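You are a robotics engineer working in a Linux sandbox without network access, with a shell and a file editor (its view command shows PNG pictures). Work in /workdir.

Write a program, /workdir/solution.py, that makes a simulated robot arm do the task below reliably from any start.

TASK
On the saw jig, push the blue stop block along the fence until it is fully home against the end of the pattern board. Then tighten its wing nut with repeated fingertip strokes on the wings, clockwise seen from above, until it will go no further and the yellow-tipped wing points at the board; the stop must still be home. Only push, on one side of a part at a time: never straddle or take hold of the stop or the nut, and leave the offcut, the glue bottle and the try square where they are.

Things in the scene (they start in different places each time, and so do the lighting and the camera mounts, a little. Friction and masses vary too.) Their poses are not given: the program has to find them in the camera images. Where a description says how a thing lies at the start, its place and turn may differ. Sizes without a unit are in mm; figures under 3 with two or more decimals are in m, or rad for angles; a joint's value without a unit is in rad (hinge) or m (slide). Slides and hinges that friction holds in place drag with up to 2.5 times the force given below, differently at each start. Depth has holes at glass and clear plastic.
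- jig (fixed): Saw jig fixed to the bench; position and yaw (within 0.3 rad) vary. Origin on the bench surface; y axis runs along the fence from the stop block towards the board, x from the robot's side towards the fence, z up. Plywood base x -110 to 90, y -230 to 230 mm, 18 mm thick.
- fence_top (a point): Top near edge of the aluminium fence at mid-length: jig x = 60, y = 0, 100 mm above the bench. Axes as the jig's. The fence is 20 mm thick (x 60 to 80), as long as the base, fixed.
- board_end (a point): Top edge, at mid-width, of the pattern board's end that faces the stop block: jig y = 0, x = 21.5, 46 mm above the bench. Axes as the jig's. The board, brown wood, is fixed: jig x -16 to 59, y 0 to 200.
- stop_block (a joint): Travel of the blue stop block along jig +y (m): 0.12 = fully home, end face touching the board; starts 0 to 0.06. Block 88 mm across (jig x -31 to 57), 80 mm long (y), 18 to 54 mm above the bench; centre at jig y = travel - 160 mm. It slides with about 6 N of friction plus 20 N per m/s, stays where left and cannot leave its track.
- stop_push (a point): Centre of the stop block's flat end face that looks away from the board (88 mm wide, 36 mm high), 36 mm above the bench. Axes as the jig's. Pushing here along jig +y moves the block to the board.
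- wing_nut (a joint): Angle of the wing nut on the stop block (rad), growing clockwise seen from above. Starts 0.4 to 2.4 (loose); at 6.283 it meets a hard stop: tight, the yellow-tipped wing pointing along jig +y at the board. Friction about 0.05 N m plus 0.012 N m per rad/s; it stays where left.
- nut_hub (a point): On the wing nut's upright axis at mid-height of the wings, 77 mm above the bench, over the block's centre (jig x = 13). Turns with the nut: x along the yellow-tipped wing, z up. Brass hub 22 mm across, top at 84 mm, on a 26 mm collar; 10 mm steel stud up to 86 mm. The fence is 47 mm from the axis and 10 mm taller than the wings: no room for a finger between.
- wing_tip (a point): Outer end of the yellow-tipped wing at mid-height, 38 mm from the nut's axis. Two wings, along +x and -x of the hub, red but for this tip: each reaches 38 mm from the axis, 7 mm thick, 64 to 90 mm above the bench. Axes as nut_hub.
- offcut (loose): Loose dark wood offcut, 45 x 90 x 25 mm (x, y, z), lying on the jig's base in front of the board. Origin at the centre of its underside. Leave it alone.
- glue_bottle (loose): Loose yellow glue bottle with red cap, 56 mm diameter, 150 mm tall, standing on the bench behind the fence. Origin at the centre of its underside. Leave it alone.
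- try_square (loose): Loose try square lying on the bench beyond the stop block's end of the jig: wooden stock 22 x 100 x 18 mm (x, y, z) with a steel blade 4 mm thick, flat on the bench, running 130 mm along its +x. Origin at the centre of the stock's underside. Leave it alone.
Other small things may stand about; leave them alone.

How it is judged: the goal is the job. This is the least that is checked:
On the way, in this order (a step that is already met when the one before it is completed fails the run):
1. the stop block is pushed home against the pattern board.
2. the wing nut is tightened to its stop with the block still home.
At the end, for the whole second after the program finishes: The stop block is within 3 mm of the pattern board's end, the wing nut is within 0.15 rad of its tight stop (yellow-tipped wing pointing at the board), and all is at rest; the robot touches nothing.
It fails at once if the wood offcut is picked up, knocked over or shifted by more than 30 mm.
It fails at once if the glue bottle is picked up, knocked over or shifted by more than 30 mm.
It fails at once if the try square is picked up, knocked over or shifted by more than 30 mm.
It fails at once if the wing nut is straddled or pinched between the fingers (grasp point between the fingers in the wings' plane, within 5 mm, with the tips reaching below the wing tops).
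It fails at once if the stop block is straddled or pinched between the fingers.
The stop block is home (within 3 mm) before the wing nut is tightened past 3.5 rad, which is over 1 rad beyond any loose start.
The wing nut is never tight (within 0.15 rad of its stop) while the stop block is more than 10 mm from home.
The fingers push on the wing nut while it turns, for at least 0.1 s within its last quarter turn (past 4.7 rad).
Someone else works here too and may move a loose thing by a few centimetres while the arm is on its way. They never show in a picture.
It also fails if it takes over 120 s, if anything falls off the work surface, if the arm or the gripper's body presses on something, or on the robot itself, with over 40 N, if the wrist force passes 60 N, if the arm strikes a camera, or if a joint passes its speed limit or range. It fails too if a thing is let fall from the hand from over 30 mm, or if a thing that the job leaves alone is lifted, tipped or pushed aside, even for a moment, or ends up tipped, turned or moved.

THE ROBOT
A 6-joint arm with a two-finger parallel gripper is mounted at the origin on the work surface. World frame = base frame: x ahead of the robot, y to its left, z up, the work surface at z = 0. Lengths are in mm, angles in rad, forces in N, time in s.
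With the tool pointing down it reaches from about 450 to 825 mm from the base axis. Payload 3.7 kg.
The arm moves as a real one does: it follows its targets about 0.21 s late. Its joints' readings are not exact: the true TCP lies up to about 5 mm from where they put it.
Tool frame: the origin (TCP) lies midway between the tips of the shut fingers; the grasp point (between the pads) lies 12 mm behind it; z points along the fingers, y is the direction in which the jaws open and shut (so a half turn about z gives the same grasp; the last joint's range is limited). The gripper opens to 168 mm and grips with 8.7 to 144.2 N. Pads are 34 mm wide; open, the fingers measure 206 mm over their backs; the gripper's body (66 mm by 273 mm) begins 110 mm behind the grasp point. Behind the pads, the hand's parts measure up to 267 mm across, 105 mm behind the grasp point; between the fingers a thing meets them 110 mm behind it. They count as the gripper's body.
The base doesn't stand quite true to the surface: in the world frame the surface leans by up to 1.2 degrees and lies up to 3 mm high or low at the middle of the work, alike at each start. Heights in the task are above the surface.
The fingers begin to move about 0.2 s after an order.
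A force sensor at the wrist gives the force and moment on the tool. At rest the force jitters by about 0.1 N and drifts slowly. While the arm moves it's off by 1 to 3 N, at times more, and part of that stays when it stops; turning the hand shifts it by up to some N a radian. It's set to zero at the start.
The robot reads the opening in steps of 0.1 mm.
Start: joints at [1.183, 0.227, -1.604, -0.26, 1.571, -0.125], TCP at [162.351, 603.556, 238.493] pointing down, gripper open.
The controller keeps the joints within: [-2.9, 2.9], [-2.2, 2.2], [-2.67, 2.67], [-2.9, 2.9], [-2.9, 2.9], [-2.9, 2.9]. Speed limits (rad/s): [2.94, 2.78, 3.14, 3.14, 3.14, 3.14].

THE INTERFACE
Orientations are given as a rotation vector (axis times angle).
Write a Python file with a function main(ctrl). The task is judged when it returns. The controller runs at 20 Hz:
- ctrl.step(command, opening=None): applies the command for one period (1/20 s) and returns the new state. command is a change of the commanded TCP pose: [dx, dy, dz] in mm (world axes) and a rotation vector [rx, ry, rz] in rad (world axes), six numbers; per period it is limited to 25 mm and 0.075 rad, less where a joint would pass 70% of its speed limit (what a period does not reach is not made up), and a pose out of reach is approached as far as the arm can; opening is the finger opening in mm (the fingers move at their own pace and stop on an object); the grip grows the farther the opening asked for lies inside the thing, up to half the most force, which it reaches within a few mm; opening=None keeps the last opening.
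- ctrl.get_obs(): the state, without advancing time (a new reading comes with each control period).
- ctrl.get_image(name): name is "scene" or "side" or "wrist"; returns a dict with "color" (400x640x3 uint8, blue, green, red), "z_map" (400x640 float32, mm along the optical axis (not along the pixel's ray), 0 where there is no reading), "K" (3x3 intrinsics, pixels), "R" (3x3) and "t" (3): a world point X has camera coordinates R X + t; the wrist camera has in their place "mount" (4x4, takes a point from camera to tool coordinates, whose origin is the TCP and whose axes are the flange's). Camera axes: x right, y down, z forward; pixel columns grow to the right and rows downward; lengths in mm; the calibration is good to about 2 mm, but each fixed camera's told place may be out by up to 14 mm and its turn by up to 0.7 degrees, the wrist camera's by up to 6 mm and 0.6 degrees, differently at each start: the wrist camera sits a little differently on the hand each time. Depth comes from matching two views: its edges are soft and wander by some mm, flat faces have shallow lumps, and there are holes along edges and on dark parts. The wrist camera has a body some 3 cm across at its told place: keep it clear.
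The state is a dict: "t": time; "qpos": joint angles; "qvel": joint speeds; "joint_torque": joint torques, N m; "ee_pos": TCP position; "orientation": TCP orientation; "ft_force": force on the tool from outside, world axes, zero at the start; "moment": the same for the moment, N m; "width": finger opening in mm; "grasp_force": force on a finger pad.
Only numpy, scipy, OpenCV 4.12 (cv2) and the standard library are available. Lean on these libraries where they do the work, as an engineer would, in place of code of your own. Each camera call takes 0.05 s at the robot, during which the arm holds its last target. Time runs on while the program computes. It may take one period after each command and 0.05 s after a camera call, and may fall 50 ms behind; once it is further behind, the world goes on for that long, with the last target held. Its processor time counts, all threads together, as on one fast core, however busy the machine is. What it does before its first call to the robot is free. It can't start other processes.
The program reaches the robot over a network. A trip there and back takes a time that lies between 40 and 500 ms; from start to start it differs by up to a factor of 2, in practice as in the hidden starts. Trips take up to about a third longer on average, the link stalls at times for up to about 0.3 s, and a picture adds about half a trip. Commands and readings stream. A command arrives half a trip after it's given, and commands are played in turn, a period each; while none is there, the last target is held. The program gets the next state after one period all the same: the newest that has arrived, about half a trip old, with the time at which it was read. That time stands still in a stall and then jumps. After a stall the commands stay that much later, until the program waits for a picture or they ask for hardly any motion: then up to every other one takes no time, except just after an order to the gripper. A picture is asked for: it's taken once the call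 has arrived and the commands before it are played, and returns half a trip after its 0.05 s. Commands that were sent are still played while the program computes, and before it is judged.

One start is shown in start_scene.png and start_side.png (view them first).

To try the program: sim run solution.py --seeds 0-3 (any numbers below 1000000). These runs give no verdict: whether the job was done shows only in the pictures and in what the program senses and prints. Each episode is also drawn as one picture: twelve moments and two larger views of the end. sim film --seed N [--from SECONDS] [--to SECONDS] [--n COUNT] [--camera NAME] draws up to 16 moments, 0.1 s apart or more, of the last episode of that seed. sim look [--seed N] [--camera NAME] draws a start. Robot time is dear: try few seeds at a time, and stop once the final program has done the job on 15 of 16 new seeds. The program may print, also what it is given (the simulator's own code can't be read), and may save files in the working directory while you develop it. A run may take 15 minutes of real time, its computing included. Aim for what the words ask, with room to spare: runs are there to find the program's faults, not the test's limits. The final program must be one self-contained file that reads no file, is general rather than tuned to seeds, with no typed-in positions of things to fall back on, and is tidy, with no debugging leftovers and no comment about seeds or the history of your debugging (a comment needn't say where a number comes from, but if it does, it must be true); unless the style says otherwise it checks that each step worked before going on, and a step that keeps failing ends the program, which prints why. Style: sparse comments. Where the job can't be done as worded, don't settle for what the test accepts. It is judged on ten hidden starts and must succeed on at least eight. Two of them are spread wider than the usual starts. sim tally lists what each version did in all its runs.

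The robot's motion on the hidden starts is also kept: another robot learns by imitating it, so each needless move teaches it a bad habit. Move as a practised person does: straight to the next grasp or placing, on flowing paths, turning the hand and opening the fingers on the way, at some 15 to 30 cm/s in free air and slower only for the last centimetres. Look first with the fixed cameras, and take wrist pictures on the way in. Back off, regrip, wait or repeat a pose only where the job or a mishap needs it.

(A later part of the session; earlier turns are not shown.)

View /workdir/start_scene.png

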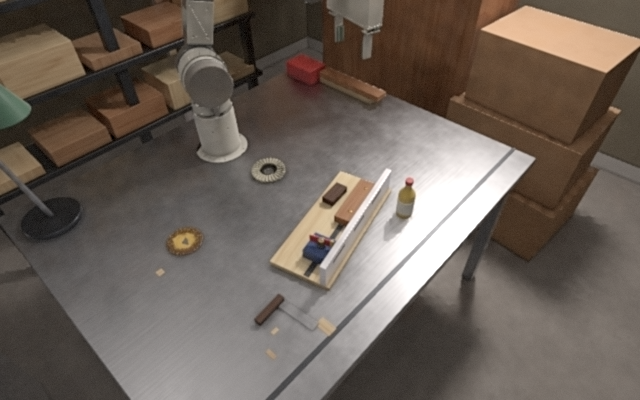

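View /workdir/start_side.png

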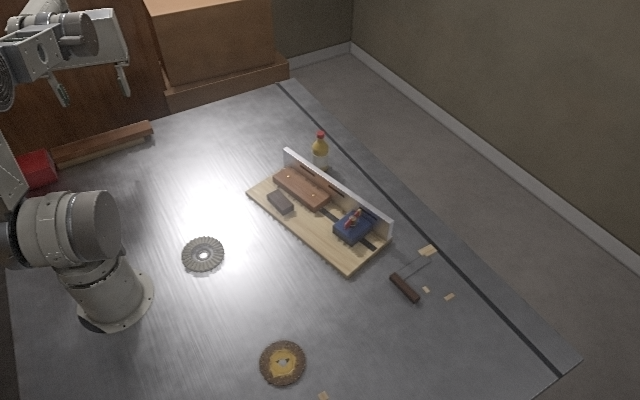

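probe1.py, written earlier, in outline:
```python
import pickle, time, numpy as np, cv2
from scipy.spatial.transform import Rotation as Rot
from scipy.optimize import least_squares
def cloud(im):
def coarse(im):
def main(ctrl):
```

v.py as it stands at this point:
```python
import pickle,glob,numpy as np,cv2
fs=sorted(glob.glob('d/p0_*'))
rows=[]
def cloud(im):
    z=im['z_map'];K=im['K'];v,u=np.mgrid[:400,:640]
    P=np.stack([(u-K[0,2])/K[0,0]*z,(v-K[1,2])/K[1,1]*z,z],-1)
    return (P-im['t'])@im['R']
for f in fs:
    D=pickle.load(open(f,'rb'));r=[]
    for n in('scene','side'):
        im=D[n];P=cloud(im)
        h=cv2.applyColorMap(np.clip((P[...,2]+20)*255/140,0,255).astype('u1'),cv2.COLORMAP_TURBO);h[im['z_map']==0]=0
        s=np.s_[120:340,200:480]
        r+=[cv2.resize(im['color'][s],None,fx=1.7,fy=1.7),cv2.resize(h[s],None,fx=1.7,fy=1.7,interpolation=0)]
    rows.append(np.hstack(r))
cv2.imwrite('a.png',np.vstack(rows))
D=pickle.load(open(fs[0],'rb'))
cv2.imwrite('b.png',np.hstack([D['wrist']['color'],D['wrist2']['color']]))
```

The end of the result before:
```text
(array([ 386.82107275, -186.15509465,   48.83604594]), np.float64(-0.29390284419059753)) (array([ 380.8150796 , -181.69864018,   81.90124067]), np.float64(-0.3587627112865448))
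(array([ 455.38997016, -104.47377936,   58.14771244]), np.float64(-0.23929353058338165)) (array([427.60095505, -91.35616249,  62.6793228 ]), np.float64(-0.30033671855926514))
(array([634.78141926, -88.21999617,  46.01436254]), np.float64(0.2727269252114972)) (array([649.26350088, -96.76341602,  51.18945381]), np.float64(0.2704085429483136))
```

```bash
cd /workdir; sim run probe1.py --seeds 0,2 || sim run probe1.py --seeds 0-1; cat > v.py <<'E'
import pickle,glob,numpy as np,cv2
from probe1 import *
rows=[]
for f in sorted(glob.glob('d/p1_*')):
    D=pickle.load(open(f,'rb'));r=[];r2=[]
    for i in range(3):
        im=D['w%d'%i];o=D['o%d'%i];M=im['mount']
        P=cloud(im)@M[:3,:3].T+M[:3,3];P=P@Rot.from_rotvec(o['orientation']).as_matrix().T+o['ee_pos']
        h=cv2.applyColorMap(np.clip((P[...,2]+10)*255/170,0,255).astype('u1'),cv2.COLORMAP_TURBO);h[im['z_map']==0]=0
        r+=[im['color']];r2+=[h]
    rows+=[np.hstack(r),np.hstack(r2)]
cv2.imwrite('a.png',np.vstack(rows))
E
python3 v.py
```

View /workdir/a.png

```text
seed 0: ran (10.87 s)
  peaks (forces smoothed over 0.04 s; joint_speed as a share of its limit): {'wrist_N': 1.33, 'joint_speed': 0.53}
  printed:
    [ 386.41562138 -186.05157165   48.42041836] -0.29234498739242554
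    [ 361.45387248 -251.64052721  200.        ] [ 361.66006938 -251.14492495  200.95368279] [-0.78553417 -0.31136144 -2.24027007 -0.35996169  1.57145027 -0.49327016] [ 0.86481134 -1.40592661 -0.06047   ]
    [ 361.45387248 -251.64052721  135.        ] [ 361.71688596 -251.256185    136.08484055] [-0.78562284 -0.18784259 -2.37877328 -0.6222282   1.57145011 -0.49326855] [ 1.03599068 -1.44702615 -0.05643583]
    [ 357.68850077 -177.40561645  135.        ] [ 357.87008282 -177.00910106  135.84138408] [-0.65648533 -0.34640513 -2.48598947 -0.57041129  1.5714498  -0.3638268 ] [ 0.82676952 -1.43629572  0.16298093]
seed 2: ran (11.98 s)
  peaks (forces smoothed over 0.04 s; joint_speed as a share of its limit): {'wrist_N': 1.36, 'joint_speed': 0.42}
  printed:
    [ 456.24718272 -104.11802473   58.14409214] -0.2394285947084427
    [ 434.78948531 -170.93544179  200.        ] [ 434.98834055 -170.45667889  200.93856243] [-0.5414183  -0.21681583 -2.17300912 -0.38729265  1.57109744 -0.30204263] [-0.46343007 -0.08062204  0.12697546]
    [ 434.78948531 -170.93544179  135.        ] [ 435.0386863  -170.51390311  136.01886108] [-0.54147542 -0.09577212 -2.3034341  -0.63891684  1.57110771 -0.30204483] [-0.36916123 -0.12701778  0.04160471]
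    [427.10297349 -97.00359793 135.        ] [427.31126174 -96.58969919 135.87552535] [-0.40153183 -0.1954347  -2.38505181 -0.62059484  1.57110988 -0.16184514] [-0.26585175 -0.30941992 -0.0816311 ]
seed 0 drawn, picture: /workdir/pics/film_5_0.png
seed 2 drawn, picture: /workdir/pics/film_5_2.png
2 run
```

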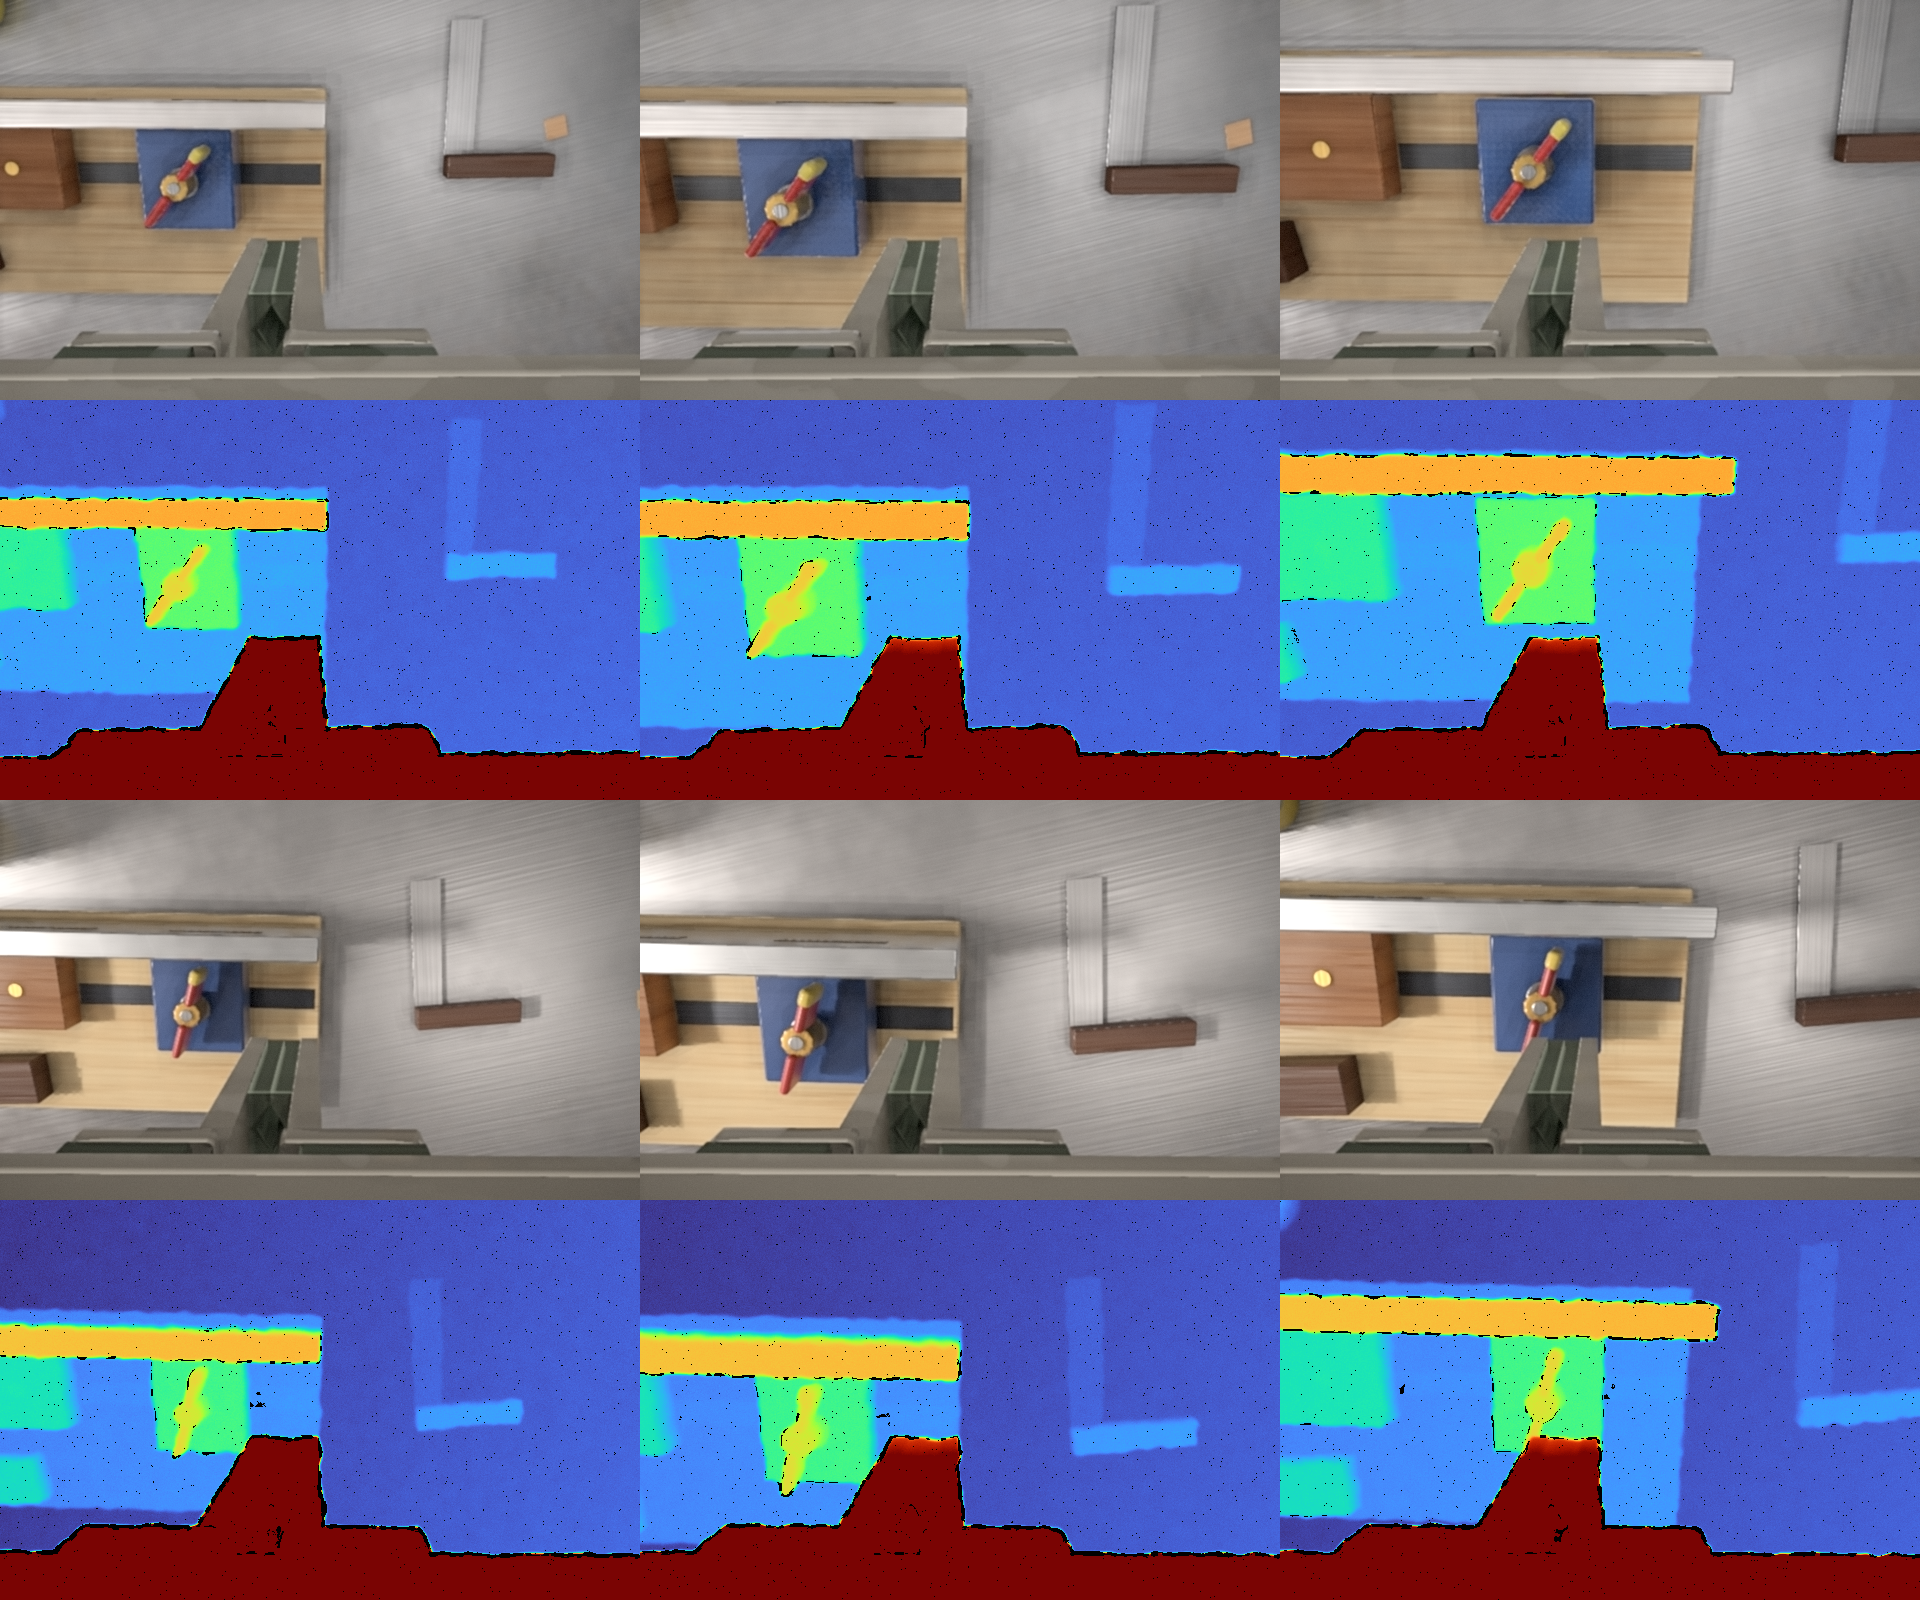

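```bash
cd /workdir; cat > v2.py <<'E'
import pickle,glob,numpy as np,cv2
from probe1 import *
Q=[];X=[];ims=[]
for f in sorted(glob.glob('d/p1_*')):
    D=pickle.load(open(f,'rb'))
    for i in range(3):
        im=D['w%d'%i];o=D['o%d'%i];M=im['mount'];Q+=[o['qpos']];X+=[o['ee_pos']]
        P=cloud(im)@M[:3,:3].T+M[:3,3];P=P[im['z_map']>0]
        P=P[(P[:,2]<15)&(P[:,2]>-120)&(abs(P[:,1])<50)&(abs(P[:,0])<40)]
        if i==0:
            print(o['width'])
            for z in range(10,-110,-5):
                S=P[abs(P[:,2]-z)<2.5]
                if len(S)>20:print(z,len(S),np.percentile(S[:,0],[10,50,90]).round(1),np.percentile(S[:,1],[1,99]).round(1))
    im=D['w0'];c=im['color'][220:360,190:350];z=cv2.applyColorMap(np.clip((im['z_map'][220:360,190:350]-130)*2,0,255).astype('u1'),cv2.COLORMAP_TURBO)
    ims+=[cv2.resize(np.hstack([c,z]),None,fx=5,fy=5,interpolation=cv2.INTER_CUBIC)]
cv2.imwrite('b.png',np.vstack(ims))
Q+=[[1.18290562,0.22722568,-1.60495316,0,0,0]];X+=[[162.157,603.103,237.587]]
Q=np.array(Q);X=np.array(X)
r=X[:,0]*np.cos(Q[:,0])+X[:,1]*np.sin(Q[:,0]);print(-X[:,0]*np.sin(Q[:,0])+X[:,1]*np.cos(Q[:,0]))
def fk(p,q2,q3):return p[0]+p[2]*np.sin(q2)+p[3]*np.sin(q2-q3),p[1]+p[2]*np.cos(q2)+p[3]*np.cos(q2-q3)
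s=least_squares(lambda p:np.concatenate(fk(p,Q[:,1],Q[:,2]))-np.r_[r,X[:,2]],[100,0,400,400]);print(s.x,s.fun)
for q3 in(-2.6,-2.67):
  for q2 in np.arange(-.5,.1,.1):print(q3,round(q2,1),np.round(fk(s.x,q2,q3)))
E
python3 v2.py
```

View /workdir/b.png

View /workdir/pics/film_5_0.png

```text
0.438
5 33 [0.7 8.4 9.1] [-27.8  19.6]
0 43 [ 1.4  9.3 10.6] [-21.4  23.9]
-5 85 [ 8.2 11.3 12. ] [-26.7  20.9]
-10 212 [11.3 12.  12.6] [-24.   23.7]
-15 258 [11.3 12.  12.6] [-16.6  20.5]
-20 268 [11.2 12.  12.7] [-22.1  23.9]
-25 273 [11.3 12.  12.9] [-20.5  19.6]
-30 327 [11.1 11.9 13.2] [-21.7  20.3]
-35 349 [10.9 11.8 13.2] [-18.8  20.5]
-40 416 [-7.6 11.7 13.1] [-17.5  20.5]
-45 478 [-11.9  11.7  12.7] [-19.7  19.8]
-50 491 [-10.9  11.7  12.6] [-22.9  21.4]
-55 623 [-11.9  11.8  12.7] [-20.3  22.9]
-60 741 [-11.6  11.8  12.8] [-20.6  22.2]
-65 1998 [-11.8   6.7  12.4] [-16.1  21. ]
-70 640 [-9.6 11.2 12.9] [-23.9  21.8]
-75 544 [-6.7 12.3 13. ] [-20.6  25.8]
-80 564 [-0.  12.5 13.1] [-19.8  22.6]
-85 576 [ 3.5 12.5 13.2] [-24.8  29.1]
-90 579 [ 7.8 12.7 13.3] [-17.3  27. ]
-95 282 [ 7.4 12.9 14.3] [-27.6  39.7]
-100 243 [ 8.5 13.2 17. ] [-40.  47.]
-105 281 [11.3 17.5 19.9] [-49.   47.5]
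0.438
5 37 [-5.6  7.6  8.7] [-34.3  20. ]
0 66 [ 6.4 10.  11. ] [-19.9  19.9]
-5 143 [ 9.9 10.9 12.3] [-21.5  19.7]
-10 238 [ 9.8 11.1 12.5] [-24.   20.3]
-15 233 [10.  11.4 12.7] [-31.8  20.3]
-20 271 [10.3 11.5 12.6] [-21.4  19.9]
-25 331 [10.3 11.3 12.5] [-18.3  19.9]
-30 341 [10.1 11.1 12.1] [-18.9  19.5]
-35 351 [10. 11. 12.] [-18.1  19.1]
-40 456 [-12.2  10.6  11.9] [-18.1  19.6]
-45 522 [-12.4  10.7  11.9] [-17.4  19.6]
-50 573 [-11.3  10.7  11.7] [-23.9  19.7]
-55 585 [-11.2  10.6  11.8] [-17.9  20.2]
-60 813 [-11.3  10.2  11.9] [-18.1  20.1]
-65 1646 [-12.5   5.5  11.7] [-16.5  19.4]
-70 561 [-5.3 11.3 12.2] [-20.7  21.4]
-75 543 [-2.3 11.3 12. ] [-22.5  21.5]
-80 526 [ 0.9 11.5 12.1] [-28.9  21.1]
-85 636 [ 5.  11.5 12.3] [-20.1  37.9]
-90 414 [ 6.4 11.6 12.5] [-20.8  40.9]
-95 246 [ 6.2 11.6 14.7] [-45.1  31.8]
-100 238 [ 9.8 15.3 17.6] [-48.5  48.6]
-105 265 [12.5 18.7 20.5] [-47.9  48.7]
[78.20493938 78.20489037 78.20479053 78.09436712 78.09758545 78.09826419
 78.00548517]
[231.87325094  -2.5845536  332.78547943 323.92852146] [-0.00660378 -0.07776866  0.29463063 -0.1686881  -0.21193548  0.03444505
  0.13592035 -0.29314766  0.01290506  0.12029962 -0.30249617  0.02371184
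  0.0874361   0.3512912 ]
-2.6 -0.5 [352. 126.]
-2.6 -0.4 [364. 113.]
-2.6 -0.3 [375. 100.]
-2.6 -0.2 [385.  85.]
-2.6 -0.1 [393.  69.]
-2.6 -0.0 [399.  53.]
-2.67 -0.5 [340. 107.]
-2.67 -0.4 [350.  95.]
-2.67 -0.3 [359.  83.]
-2.67 -0.2 [367.  70.]
-2.67 -0.1 [374.  56.]
-2.67 -0.0 [379.  42.]
```

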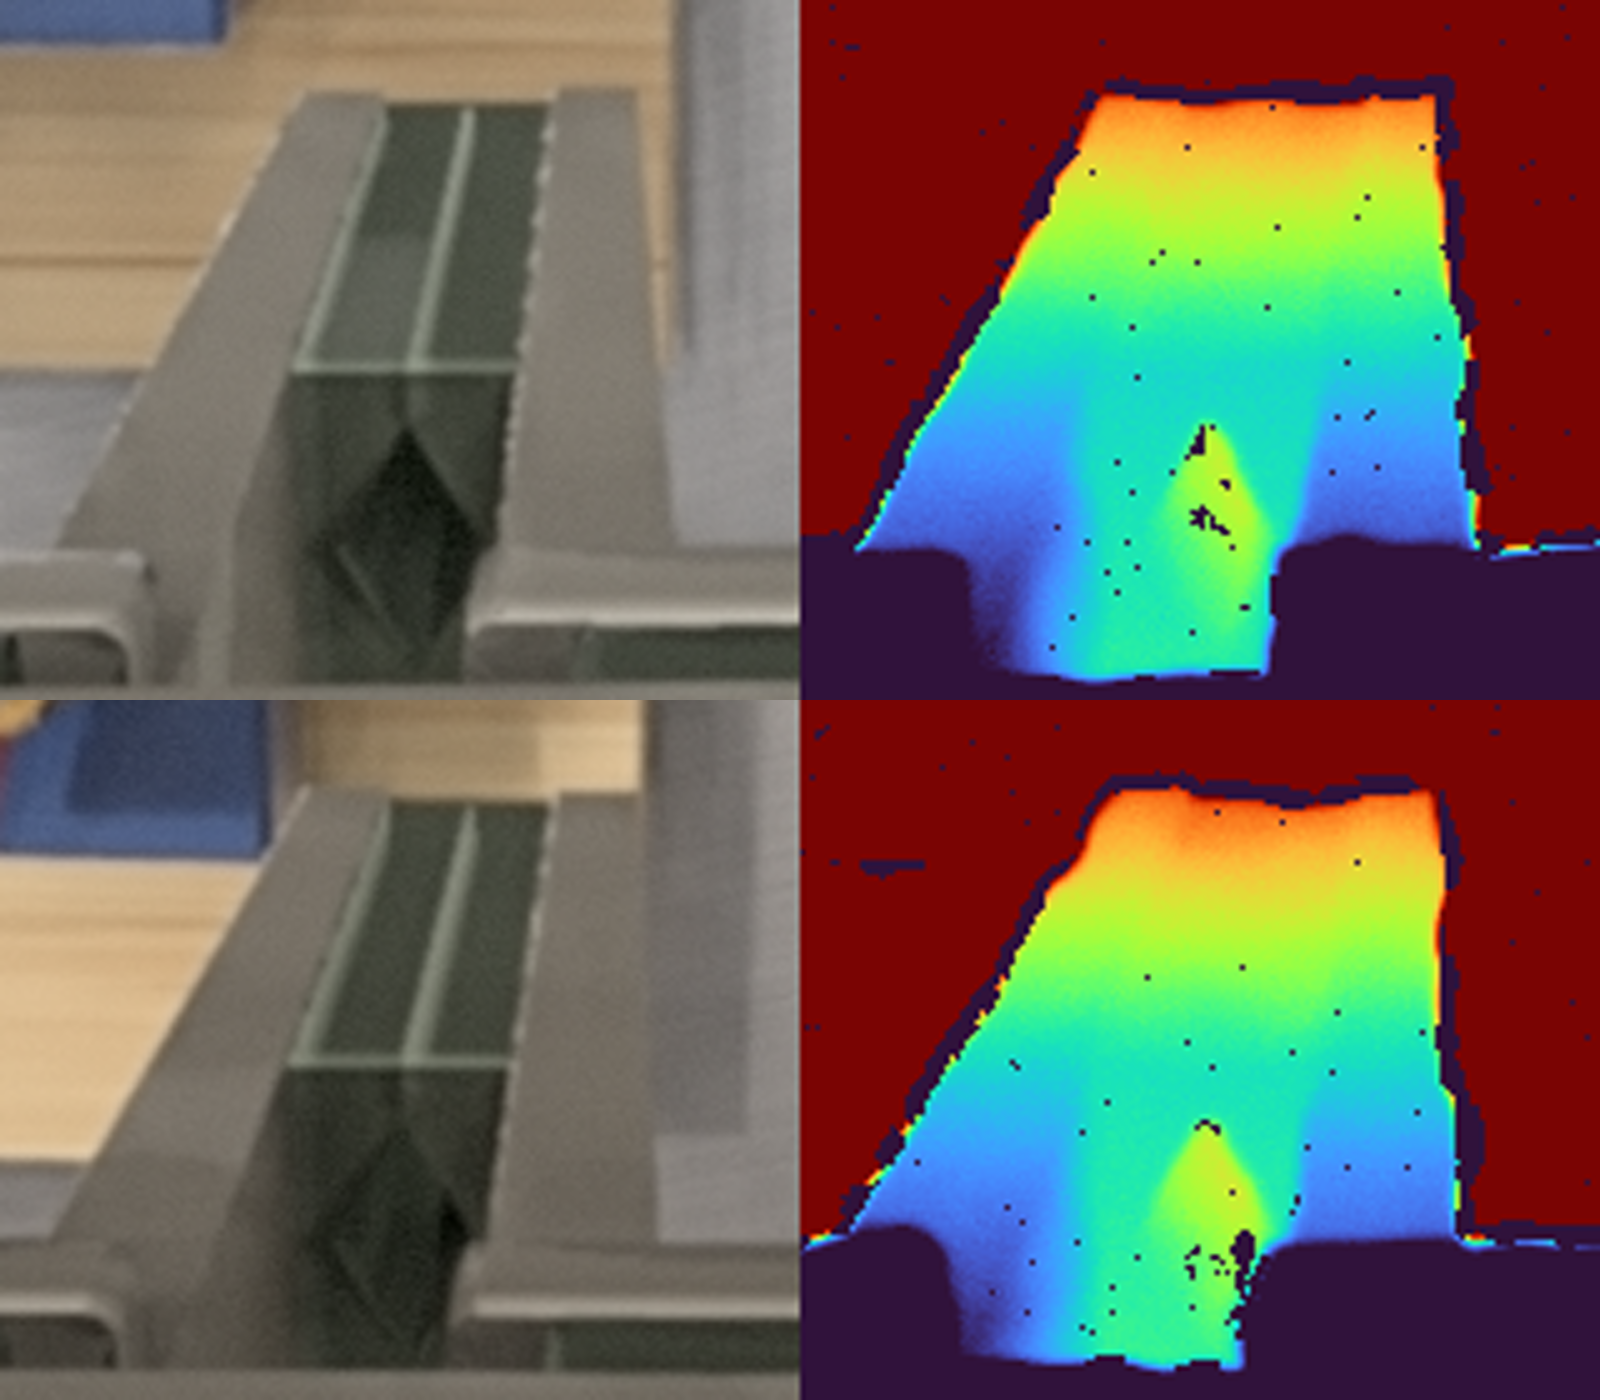

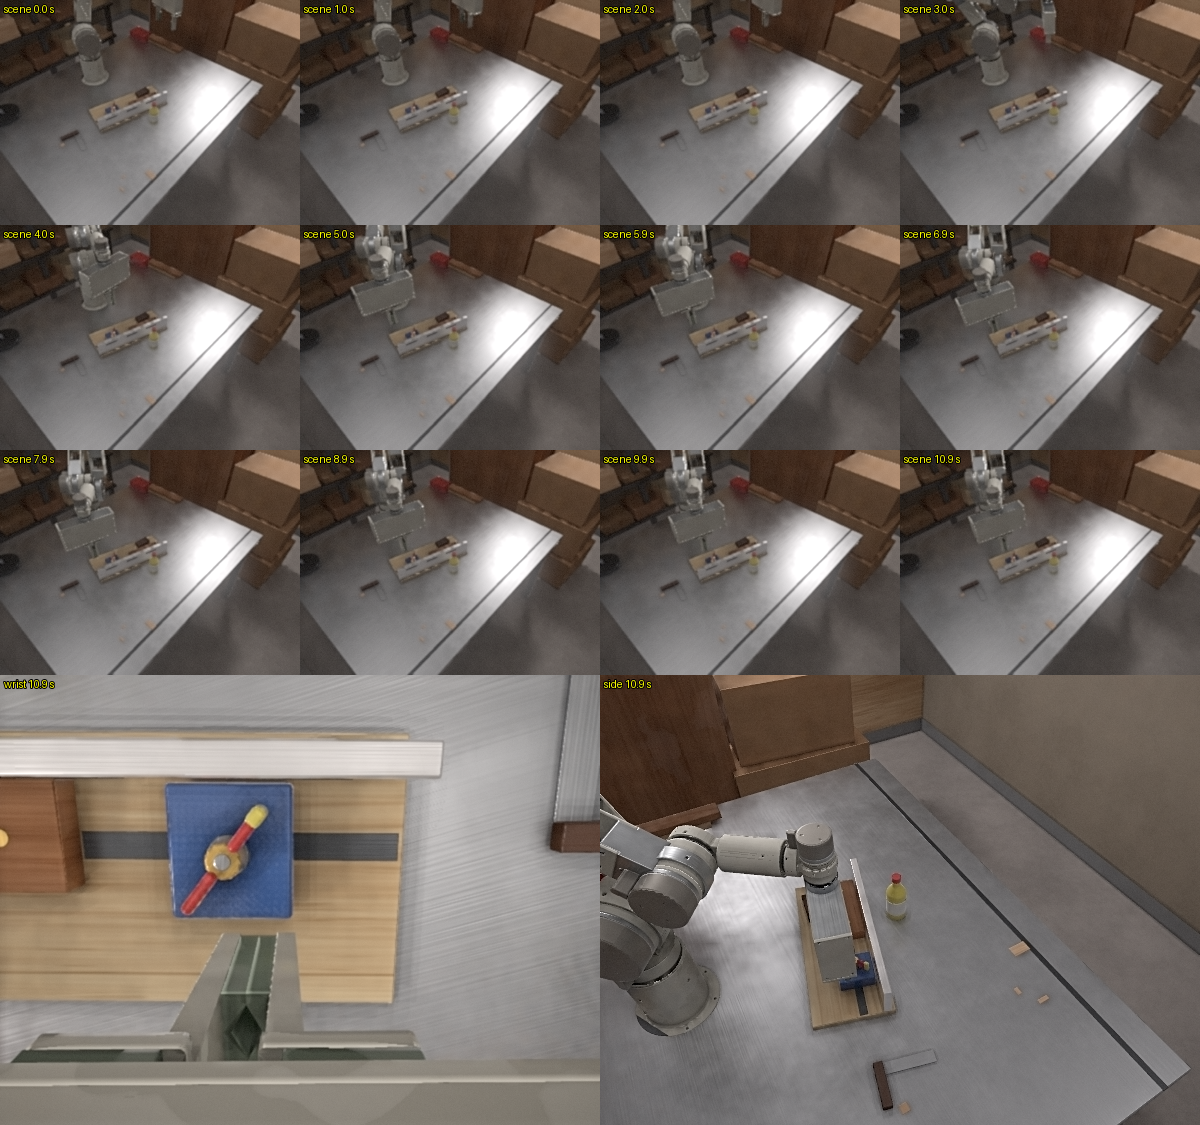

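```bash
cd /workdir; cat > v3.py <<'E'
import pickle,glob,numpy as np,cv2
from probe1 import *
rows=[]
for f in sorted(glob.glob('d/p0_*')):
    D=pickle.load(open(f,'rb'));im=D['wrist'];M=im['mount']
    P=cloud(im)@M[:3,:3].T+M[:3,3];ok=(im['z_map']>0)&(P[...,2]<10)&(P[...,2]>-72)
    c=im['color'][ok];P=P[ok];r=[]
    for sgn in(-1,1):
        for a,b in((0,2),(0,1)):
            I=np.full((480,400,3),255,'u1');m=P[:,1]*sgn>0
            for p,k in zip(P[m],c[m]):
                cv2.circle(I,(int(200+p[0]*5),int(400+p[2]*5) if b==2 else int(240+(abs(p[1])-90)*5)),1,tuple(int(x) for x in k),-1)
            for x in(-17,-12,0,12,17):cv2.line(I,(200+x*5,0),(200+x*5,480),(0,0,255))
            for y in([400] if b==2 else [210,305]):cv2.line(I,(0,y),(400,y),(0,0,255))
            r+=[I]
    rows+=[np.hstack(r)]
cv2.imwrite('b.png',np.vstack(rows))
E
python3 v3.py
```

View /workdir/b.png

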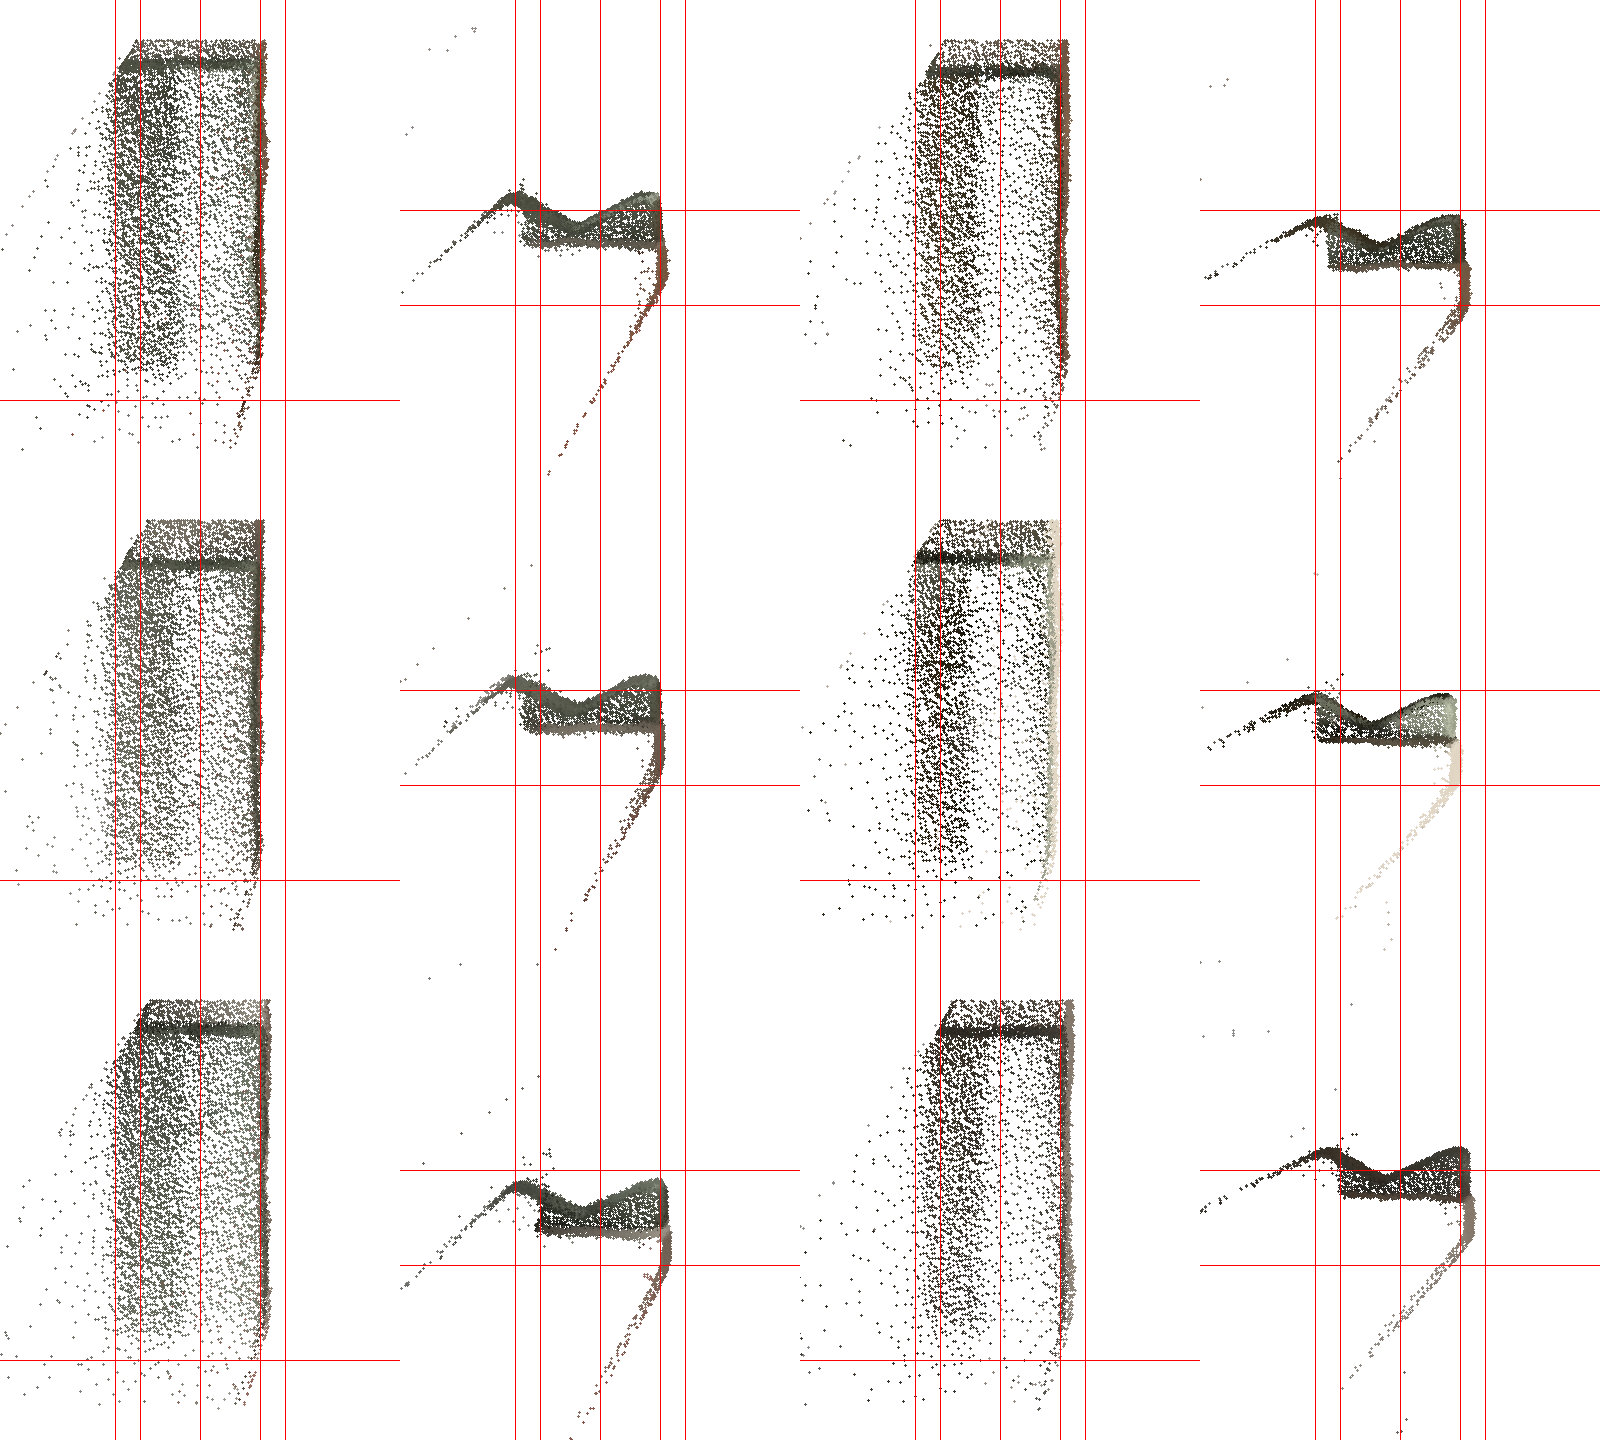

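```bash
cd /workdir; cat > solution.py <<'E'
"""Push the saw jig's stop block home, then stroke its wing nut tight with the shut fingers."""
from dataclasses import dataclass

import cv2
import numpy as np
from scipy import ndimage
from scipy.optimize import least_squares
from scipy.spatial.transform import Rotation

cv2.setNumThreads(1)

DT = 0.05
TAU = 2 * np.pi

# Jig frame, mm.
BASE_TOP, BOARD_TOP, BLOCK_TOP, WING_TOP, FENCE_TOP = 18, 46, 54, 90, 100
FENCE_X, FENCE_LENGTH = 70, 460
BLOCK_HALF = 40
NUT_X, NUT_HOME_Y = 13, -40
WING_REACH, WING_HALF = 38, 3.5

# The shut fingers in the tool frame: half sizes of their section, upper end of the pads.
FINGER = np.array([17.0, 19.0])
PAD_FACE_X, PAD_END_Z = 16.5, -63.0

PUSH_Z, STROKE_Z, HOP_Z, LOOK_Z = 35, 69, 108, 175
ORBIT_GAP = 21          # from the nut's axis to the nearest point of the fingers
LANDING_GAP = 7
HANDOVER = np.radians(65)   # a wing left here puts the other where the fingers fit behind it

FREE, NEAR, PUSH, STROKE, CREEP = 260, 130, 90, 70, 3   # mm/s
ACCEL = 600
FORCE_LIMIT = 35
TRIES = 3


class Failure(Exception):
    pass


@dataclass
class Frame:
    rot: Rotation
    origin: np.ndarray

    def to_world(self, p):
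        return np.asarray(p, float) @ self.rot.as_matrix().T + self.origin

    def to_local(self, p):
        return (p - self.origin) @ self.rot.as_matrix()

    def moved(self, shift=(0, 0, 0), turn=(0, 0, 0)):
        return Frame(self.rot * Rotation.from_rotvec(turn), self.to_world(shift))


def wrap(angle):
    return (angle + np.pi) % TAU - np.pi


# ---------------------------------------------------------------- seeing

def back_project(image, stride):
    """Camera-frame points and colours of the pixels that have depth."""
    z = image["z_map"][::stride, ::stride]
    v, u = np.nonzero(z > 0)
    rays = np.c_[u * stride, v * stride, np.ones(len(u))] @ np.linalg.inv(image["K"]).T
    return rays * z[v, u, None], image["color"][v * stride, u * stride]


def select(points, what, least, x=None, y=None, z=None):
    """The points inside a box; it is a failure if there are fewer than `least`."""
    for axis, span in enumerate((x, y, z)):
        if span is not None:
            points = points[(points[:, axis] > span[0]) & (points[:, axis] < span[1])]
    if len(points) < least:
        raise Failure(f"cannot see {what}")
    return points


def level(frame, points):
    """The frame tipped and raised so that the points, outliers aside, lie at z = 0."""
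    points = points[::max(1, len(points) // 1000)]
    design = np.c_[points[:, :2], np.ones(len(points))]
    a, b, c = least_squares(lambda k: design @ k - points[:, 2], [0, 0, np.median(points[:, 2])],
                            jac=lambda k: design, loss="cauchy", f_scale=2, x_scale="jac").x
    return frame.moved((0, 0, c), (b, -a, 0))


def find_fence(xy, yaws, cell=4):
    """Yaw and centre of the fence-sized strip that the points cover best, and the share covered."""
    best = (0, None, 0)
    for yaw in yaws:
        turn = Rotation.from_rotvec([0, 0, yaw]).as_matrix()[:2, :2]
        local = xy @ turn
        corner = local.min(0) - 5 * cell
        index = ((local - corner) / cell).astype(int)
        grid = np.zeros(index.max(0) + 6, np.float32)
        grid[index[:, 0], index[:, 1]] = 1
        cover = ndimage.uniform_filter(grid, (5, FENCE_LENGTH // cell), mode="constant")
        peak = np.unravel_index(cover.argmax(), cover.shape)
        if cover[peak] > best[2]:
            best = (yaw, turn @ (corner + (np.array(peak) + 0.5) * cell), cover[peak])
    return best


def survey(image):
    """Rough jig x, y and yaw and the block's jig y from a fixed camera."""
    world = (back_project(image, 1)[0] - image["t"]) @ image["R"]
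    world = select(world, "the bench", 2000, x=(200, 1000), y=(-550, 550), z=(-60, 170))
    bench = level(Frame(Rotation.identity(), np.zeros(3)), world)
    points = bench.to_local(world)
    high = select(points, "the fence", 100, z=(FENCE_TOP - 25, FENCE_TOP + 15))
    yaw, centre, cover = find_fence(high[:, :2], np.arange(-0.7, 0.7, 0.02))
    if cover < 0.3:
        raise Failure("cannot see the fence")
    jig = bench.moved((*centre, 0), (0, 0, yaw)).moved((-FENCE_X, 0, 0))
    block = select(jig.to_local(world), "the stop block", 30,
                   x=(-30, 35), y=(-225, -30), z=(BOARD_TOP, WING_TOP))
    return (*jig.origin[:2], yaw, np.median(block[:, 1]))


def survey_all(ctrl):
    for _ in range(TRIES):
        found = []
        for image in [ctrl.get_image(name) for name in ("side", "scene")]:
            try:
                found.append(survey(image))
            except Failure as failure:
                print("fixed camera:", failure)
        if found:
            x, y, yaw, block_y = np.mean(found, 0)
            return Frame(Rotation.from_rotvec([0, 0, yaw]), np.array([x, y, 0])), block_y
    raise Failure("the fixed cameras do not show the jig")


def tool_points(image):
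    """A wrist picture's points in the tool frame, shifted so that the fingers lie where they are."""
    points, colours = back_project(image, 1)
    points = points @ image["mount"][:3, :3].T + image["mount"][:3, 3]
    hand = select(points, "the fingers", 1000, x=(-30, 30), y=(-35, 35), z=(-85, 0))
    face_x = np.median(select(hand, "the fingers", 300, y=(-12, 12), z=(-48, -15))[:, 0])
    face = select(hand, "the fingers", 300, x=(face_x - 2, face_x + 2), z=(-55, -15))
    middle_y = np.percentile(face[:, 1], [5, 95]).mean()
    pad_end = select(hand, "the pads", 20, x=(face_x - 16, face_x - 4),
                     y=(middle_y - 8, middle_y + 8), z=(-80, -50))
    points += [PAD_FACE_X - face_x, -middle_y, PAD_END_Z - np.median(pad_end[:, 2])]
    beyond = points[:, 2] > 5
    return points[beyond], colours[beyond]


def align_jig(world, jig):
    """Correct the jig frame in all but y from the fence and the flat faces round it."""
    high = select(jig.to_local(world), "the fence", 500, x=(FENCE_X - 50, FENCE_X + 50),
                  z=(FENCE_TOP - 20, FENCE_TOP + 25))
    yaw, centre, _ = find_fence(high[::5, :2], np.arange(-0.12, 0.13, 0.03))
    jig = jig.moved(turn=(0, 0, yaw))
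    jig = jig.moved((centre @ [np.cos(yaw), np.sin(yaw)] - FENCE_X, 0, 0))

    points = jig.to_local(world)
    fence = select(points, "the fence", 300, x=(FENCE_X - 5, FENCE_X + 5), z=(75, 125))
    rise = np.median(fence[:, 2]) - FENCE_TOP
    base = select(points, "the jig's base", 300, x=(-100, 40), y=(-190, 190),
                  z=(BASE_TOP + rise - 9, BASE_TOP + rise + 9))
    bench = select(points, "the bench", 0, x=(110, 300), z=(rise - 12, rise + 12))
    jig = level(jig, np.r_[fence - [0, 0, FENCE_TOP], base - [0, 0, BASE_TOP], bench])

    top = select(jig.to_local(world), "the fence", 300, x=(FENCE_X - 18, FENCE_X + 18),
                 z=(FENCE_TOP - 4, FENCE_TOP + 6))
    slope, x = np.polyfit(top[:, 1], top[:, 0], 1)
    return jig.moved((x - FENCE_X, 0, 0), (0, 0, -np.arctan(slope)))


def find_nut(points, colours):
    """The block's centre along y and the nut's angle, modulo a turn, from jig-frame points."""
    top = select(points, "the wing nut", 150, x=(NUT_X - 30, NUT_X + 30), y=(-230, 30),
                 z=(WING_TOP - 12, WING_TOP + 6))
    rough = np.median(top[:, 1])
    block = select(points, "the stop block", 500, x=(-24, 45), y=(rough - 60, rough + 60),
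                   z=(BLOCK_TOP - 3, BLOCK_TOP + 4))
    block_y = np.percentile(block[:, 1], 1) + BLOCK_HALF

    xy = points[:, :2] - [NUT_X, block_y]
    radius = np.hypot(*xy.T)
    wings = (radius > 17) & (radius < WING_REACH + 2) & (abs(points[:, 2] - WING_TOP + 4) < 9)
    if wings.sum() < 80:
        raise Failure("cannot see the wings")
    spokes = (xy[wings] @ [1, 1j]) / radius[wings]
    heading = np.angle(np.sum(spokes ** 2 * radius[wings] ** 2)) / 2

    hue, saturation, _ = cv2.cvtColor(colours[wings][None], cv2.COLOR_BGR2HSV)[0].T
    outer = radius[wings] > 27
    yellow = outer & (hue > 17) & (hue < 45) & (saturation > 50)
    red = outer & ((hue < 9) | (hue > 165)) & (saturation > 50)
    side = np.sign(np.real(spokes * np.exp(-1j * heading)))
    vote = side[yellow].sum() - side[red].sum()
    if abs(vote) < 10:
        raise Failure("cannot tell which wing has the yellow tip")
    return block_y, (np.pi / 2 - heading - np.pi * (vote < 0)) % TAU


def find_board_end(points, block_y):
    board = select(points, "the board's end", 100, x=(-8, 45), y=(block_y + BLOCK_HALF + 15, 60),
                   z=(BASE_TOP + 11, BOARD_TOP - 9))
    return np.median(board[:, 1])
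E
cat > t.py <<'E'
import pickle,glob,time,sys
from solution import *
for f in sorted(glob.glob('d/p0_*')):
    D=pickle.load(open(f,'rb'));t=time.process_time();print(np.round(survey(D['side']),2),np.round(survey(D['scene']),2),time.process_time()-t)
for f in sorted(glob.glob('d/p1_*')):
    D=pickle.load(open(f,'rb'))
    class C: get_image=staticmethod(D.get)
    j0,by=survey_all(C);print(j0.origin,by)
    for i in range(3):
        t=time.process_time()
        im=D['w%d'%i];o=D['o%d'%i];P,c=tool_points(im)
        W=Frame(Rotation.from_rotvec(o['orientation']),o['ee_pos']).to_world(P)
        j=align_jig(W,j0);L=j.to_local(W);b,a=find_nut(L,c);e=find_board_end(L,b);j=j.moved((0,e,0));t=time.process_time()-t
        L=j.to_local(W);fe=np.percentile(select(L,'',0,x=(62,78),z=(92,105))[:,1],0.1)
        n=select(L,'',0,x=(-30,52),y=(-220,0),z=(80,95))
        print(j.origin.round(1),j.rot.as_rotvec().round(4),'blk %.1f a %.3f fence end %.1f'%(b-e,a,fe),n.mean(0).round(1),'t %.3f'%t)
E
OMP_NUM_THREADS=1 OPENBLAS_NUM_THREADS=1 python3 t.py
```

```text
[ 4.1539e+02 -5.2230e+01 -2.8000e-01 -1.1949e+02] [ 4.2581e+02 -5.2280e+01 -3.0000e-01 -1.1885e+02] 0.15387680800000003
[ 4.7685e+02  4.7280e+01 -2.2000e-01 -1.3030e+02] [ 4.6462e+02  3.5910e+01 -2.6000e-01 -1.1824e+02] 0.13617951000000006
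[ 5.8246e+02  5.9270e+01  2.8000e-01 -1.4730e+02] [ 5.9173e+02  6.2030e+01  2.8000e-01 -1.4833e+02] 0.13077681800000007
[420.77056995 -56.37713411   0.        ] -115.2967856925066
[428.  -55.2   4.7] [-0.0029  0.0107 -0.2988] blk -111.3 a 2.229 fence end -228.7 [  13.8 -113.5   86.1] t 0.124
[428.1 -55.9   4.3] [-0.0026  0.0104 -0.2996] blk -110.9 a 2.247 fence end -228.9 [  14.7 -114.5   86.3] t 0.124
[427.3 -55.5   4.5] [-0.0032  0.0085 -0.2964] blk -109.5 a 2.242 fence end -230.0 [  14.8 -113.2   86.5] t 0.126
[474.02916676  47.35760294   0.        ] -128.8171015411768
[472.8  38.3   0.8] [-0.015   0.0097 -0.2614] blk -123.5 a 1.871 fence end -229.8 [  15.2 -126.5   86.1] t 0.123
[4.723e+02 3.860e+01 4.000e-01] [-0.0141  0.0106 -0.2605] blk -123.3 a 1.873 fence end -229.4 [  15.1 -126.7   86.2] t 0.126
[471.7  39.4   1.6] [-0.0146  0.009  -0.2598] blk -122.7 a 1.895 fence end -228.5 [  20.3 -127.4   86.3] t 0.125
```

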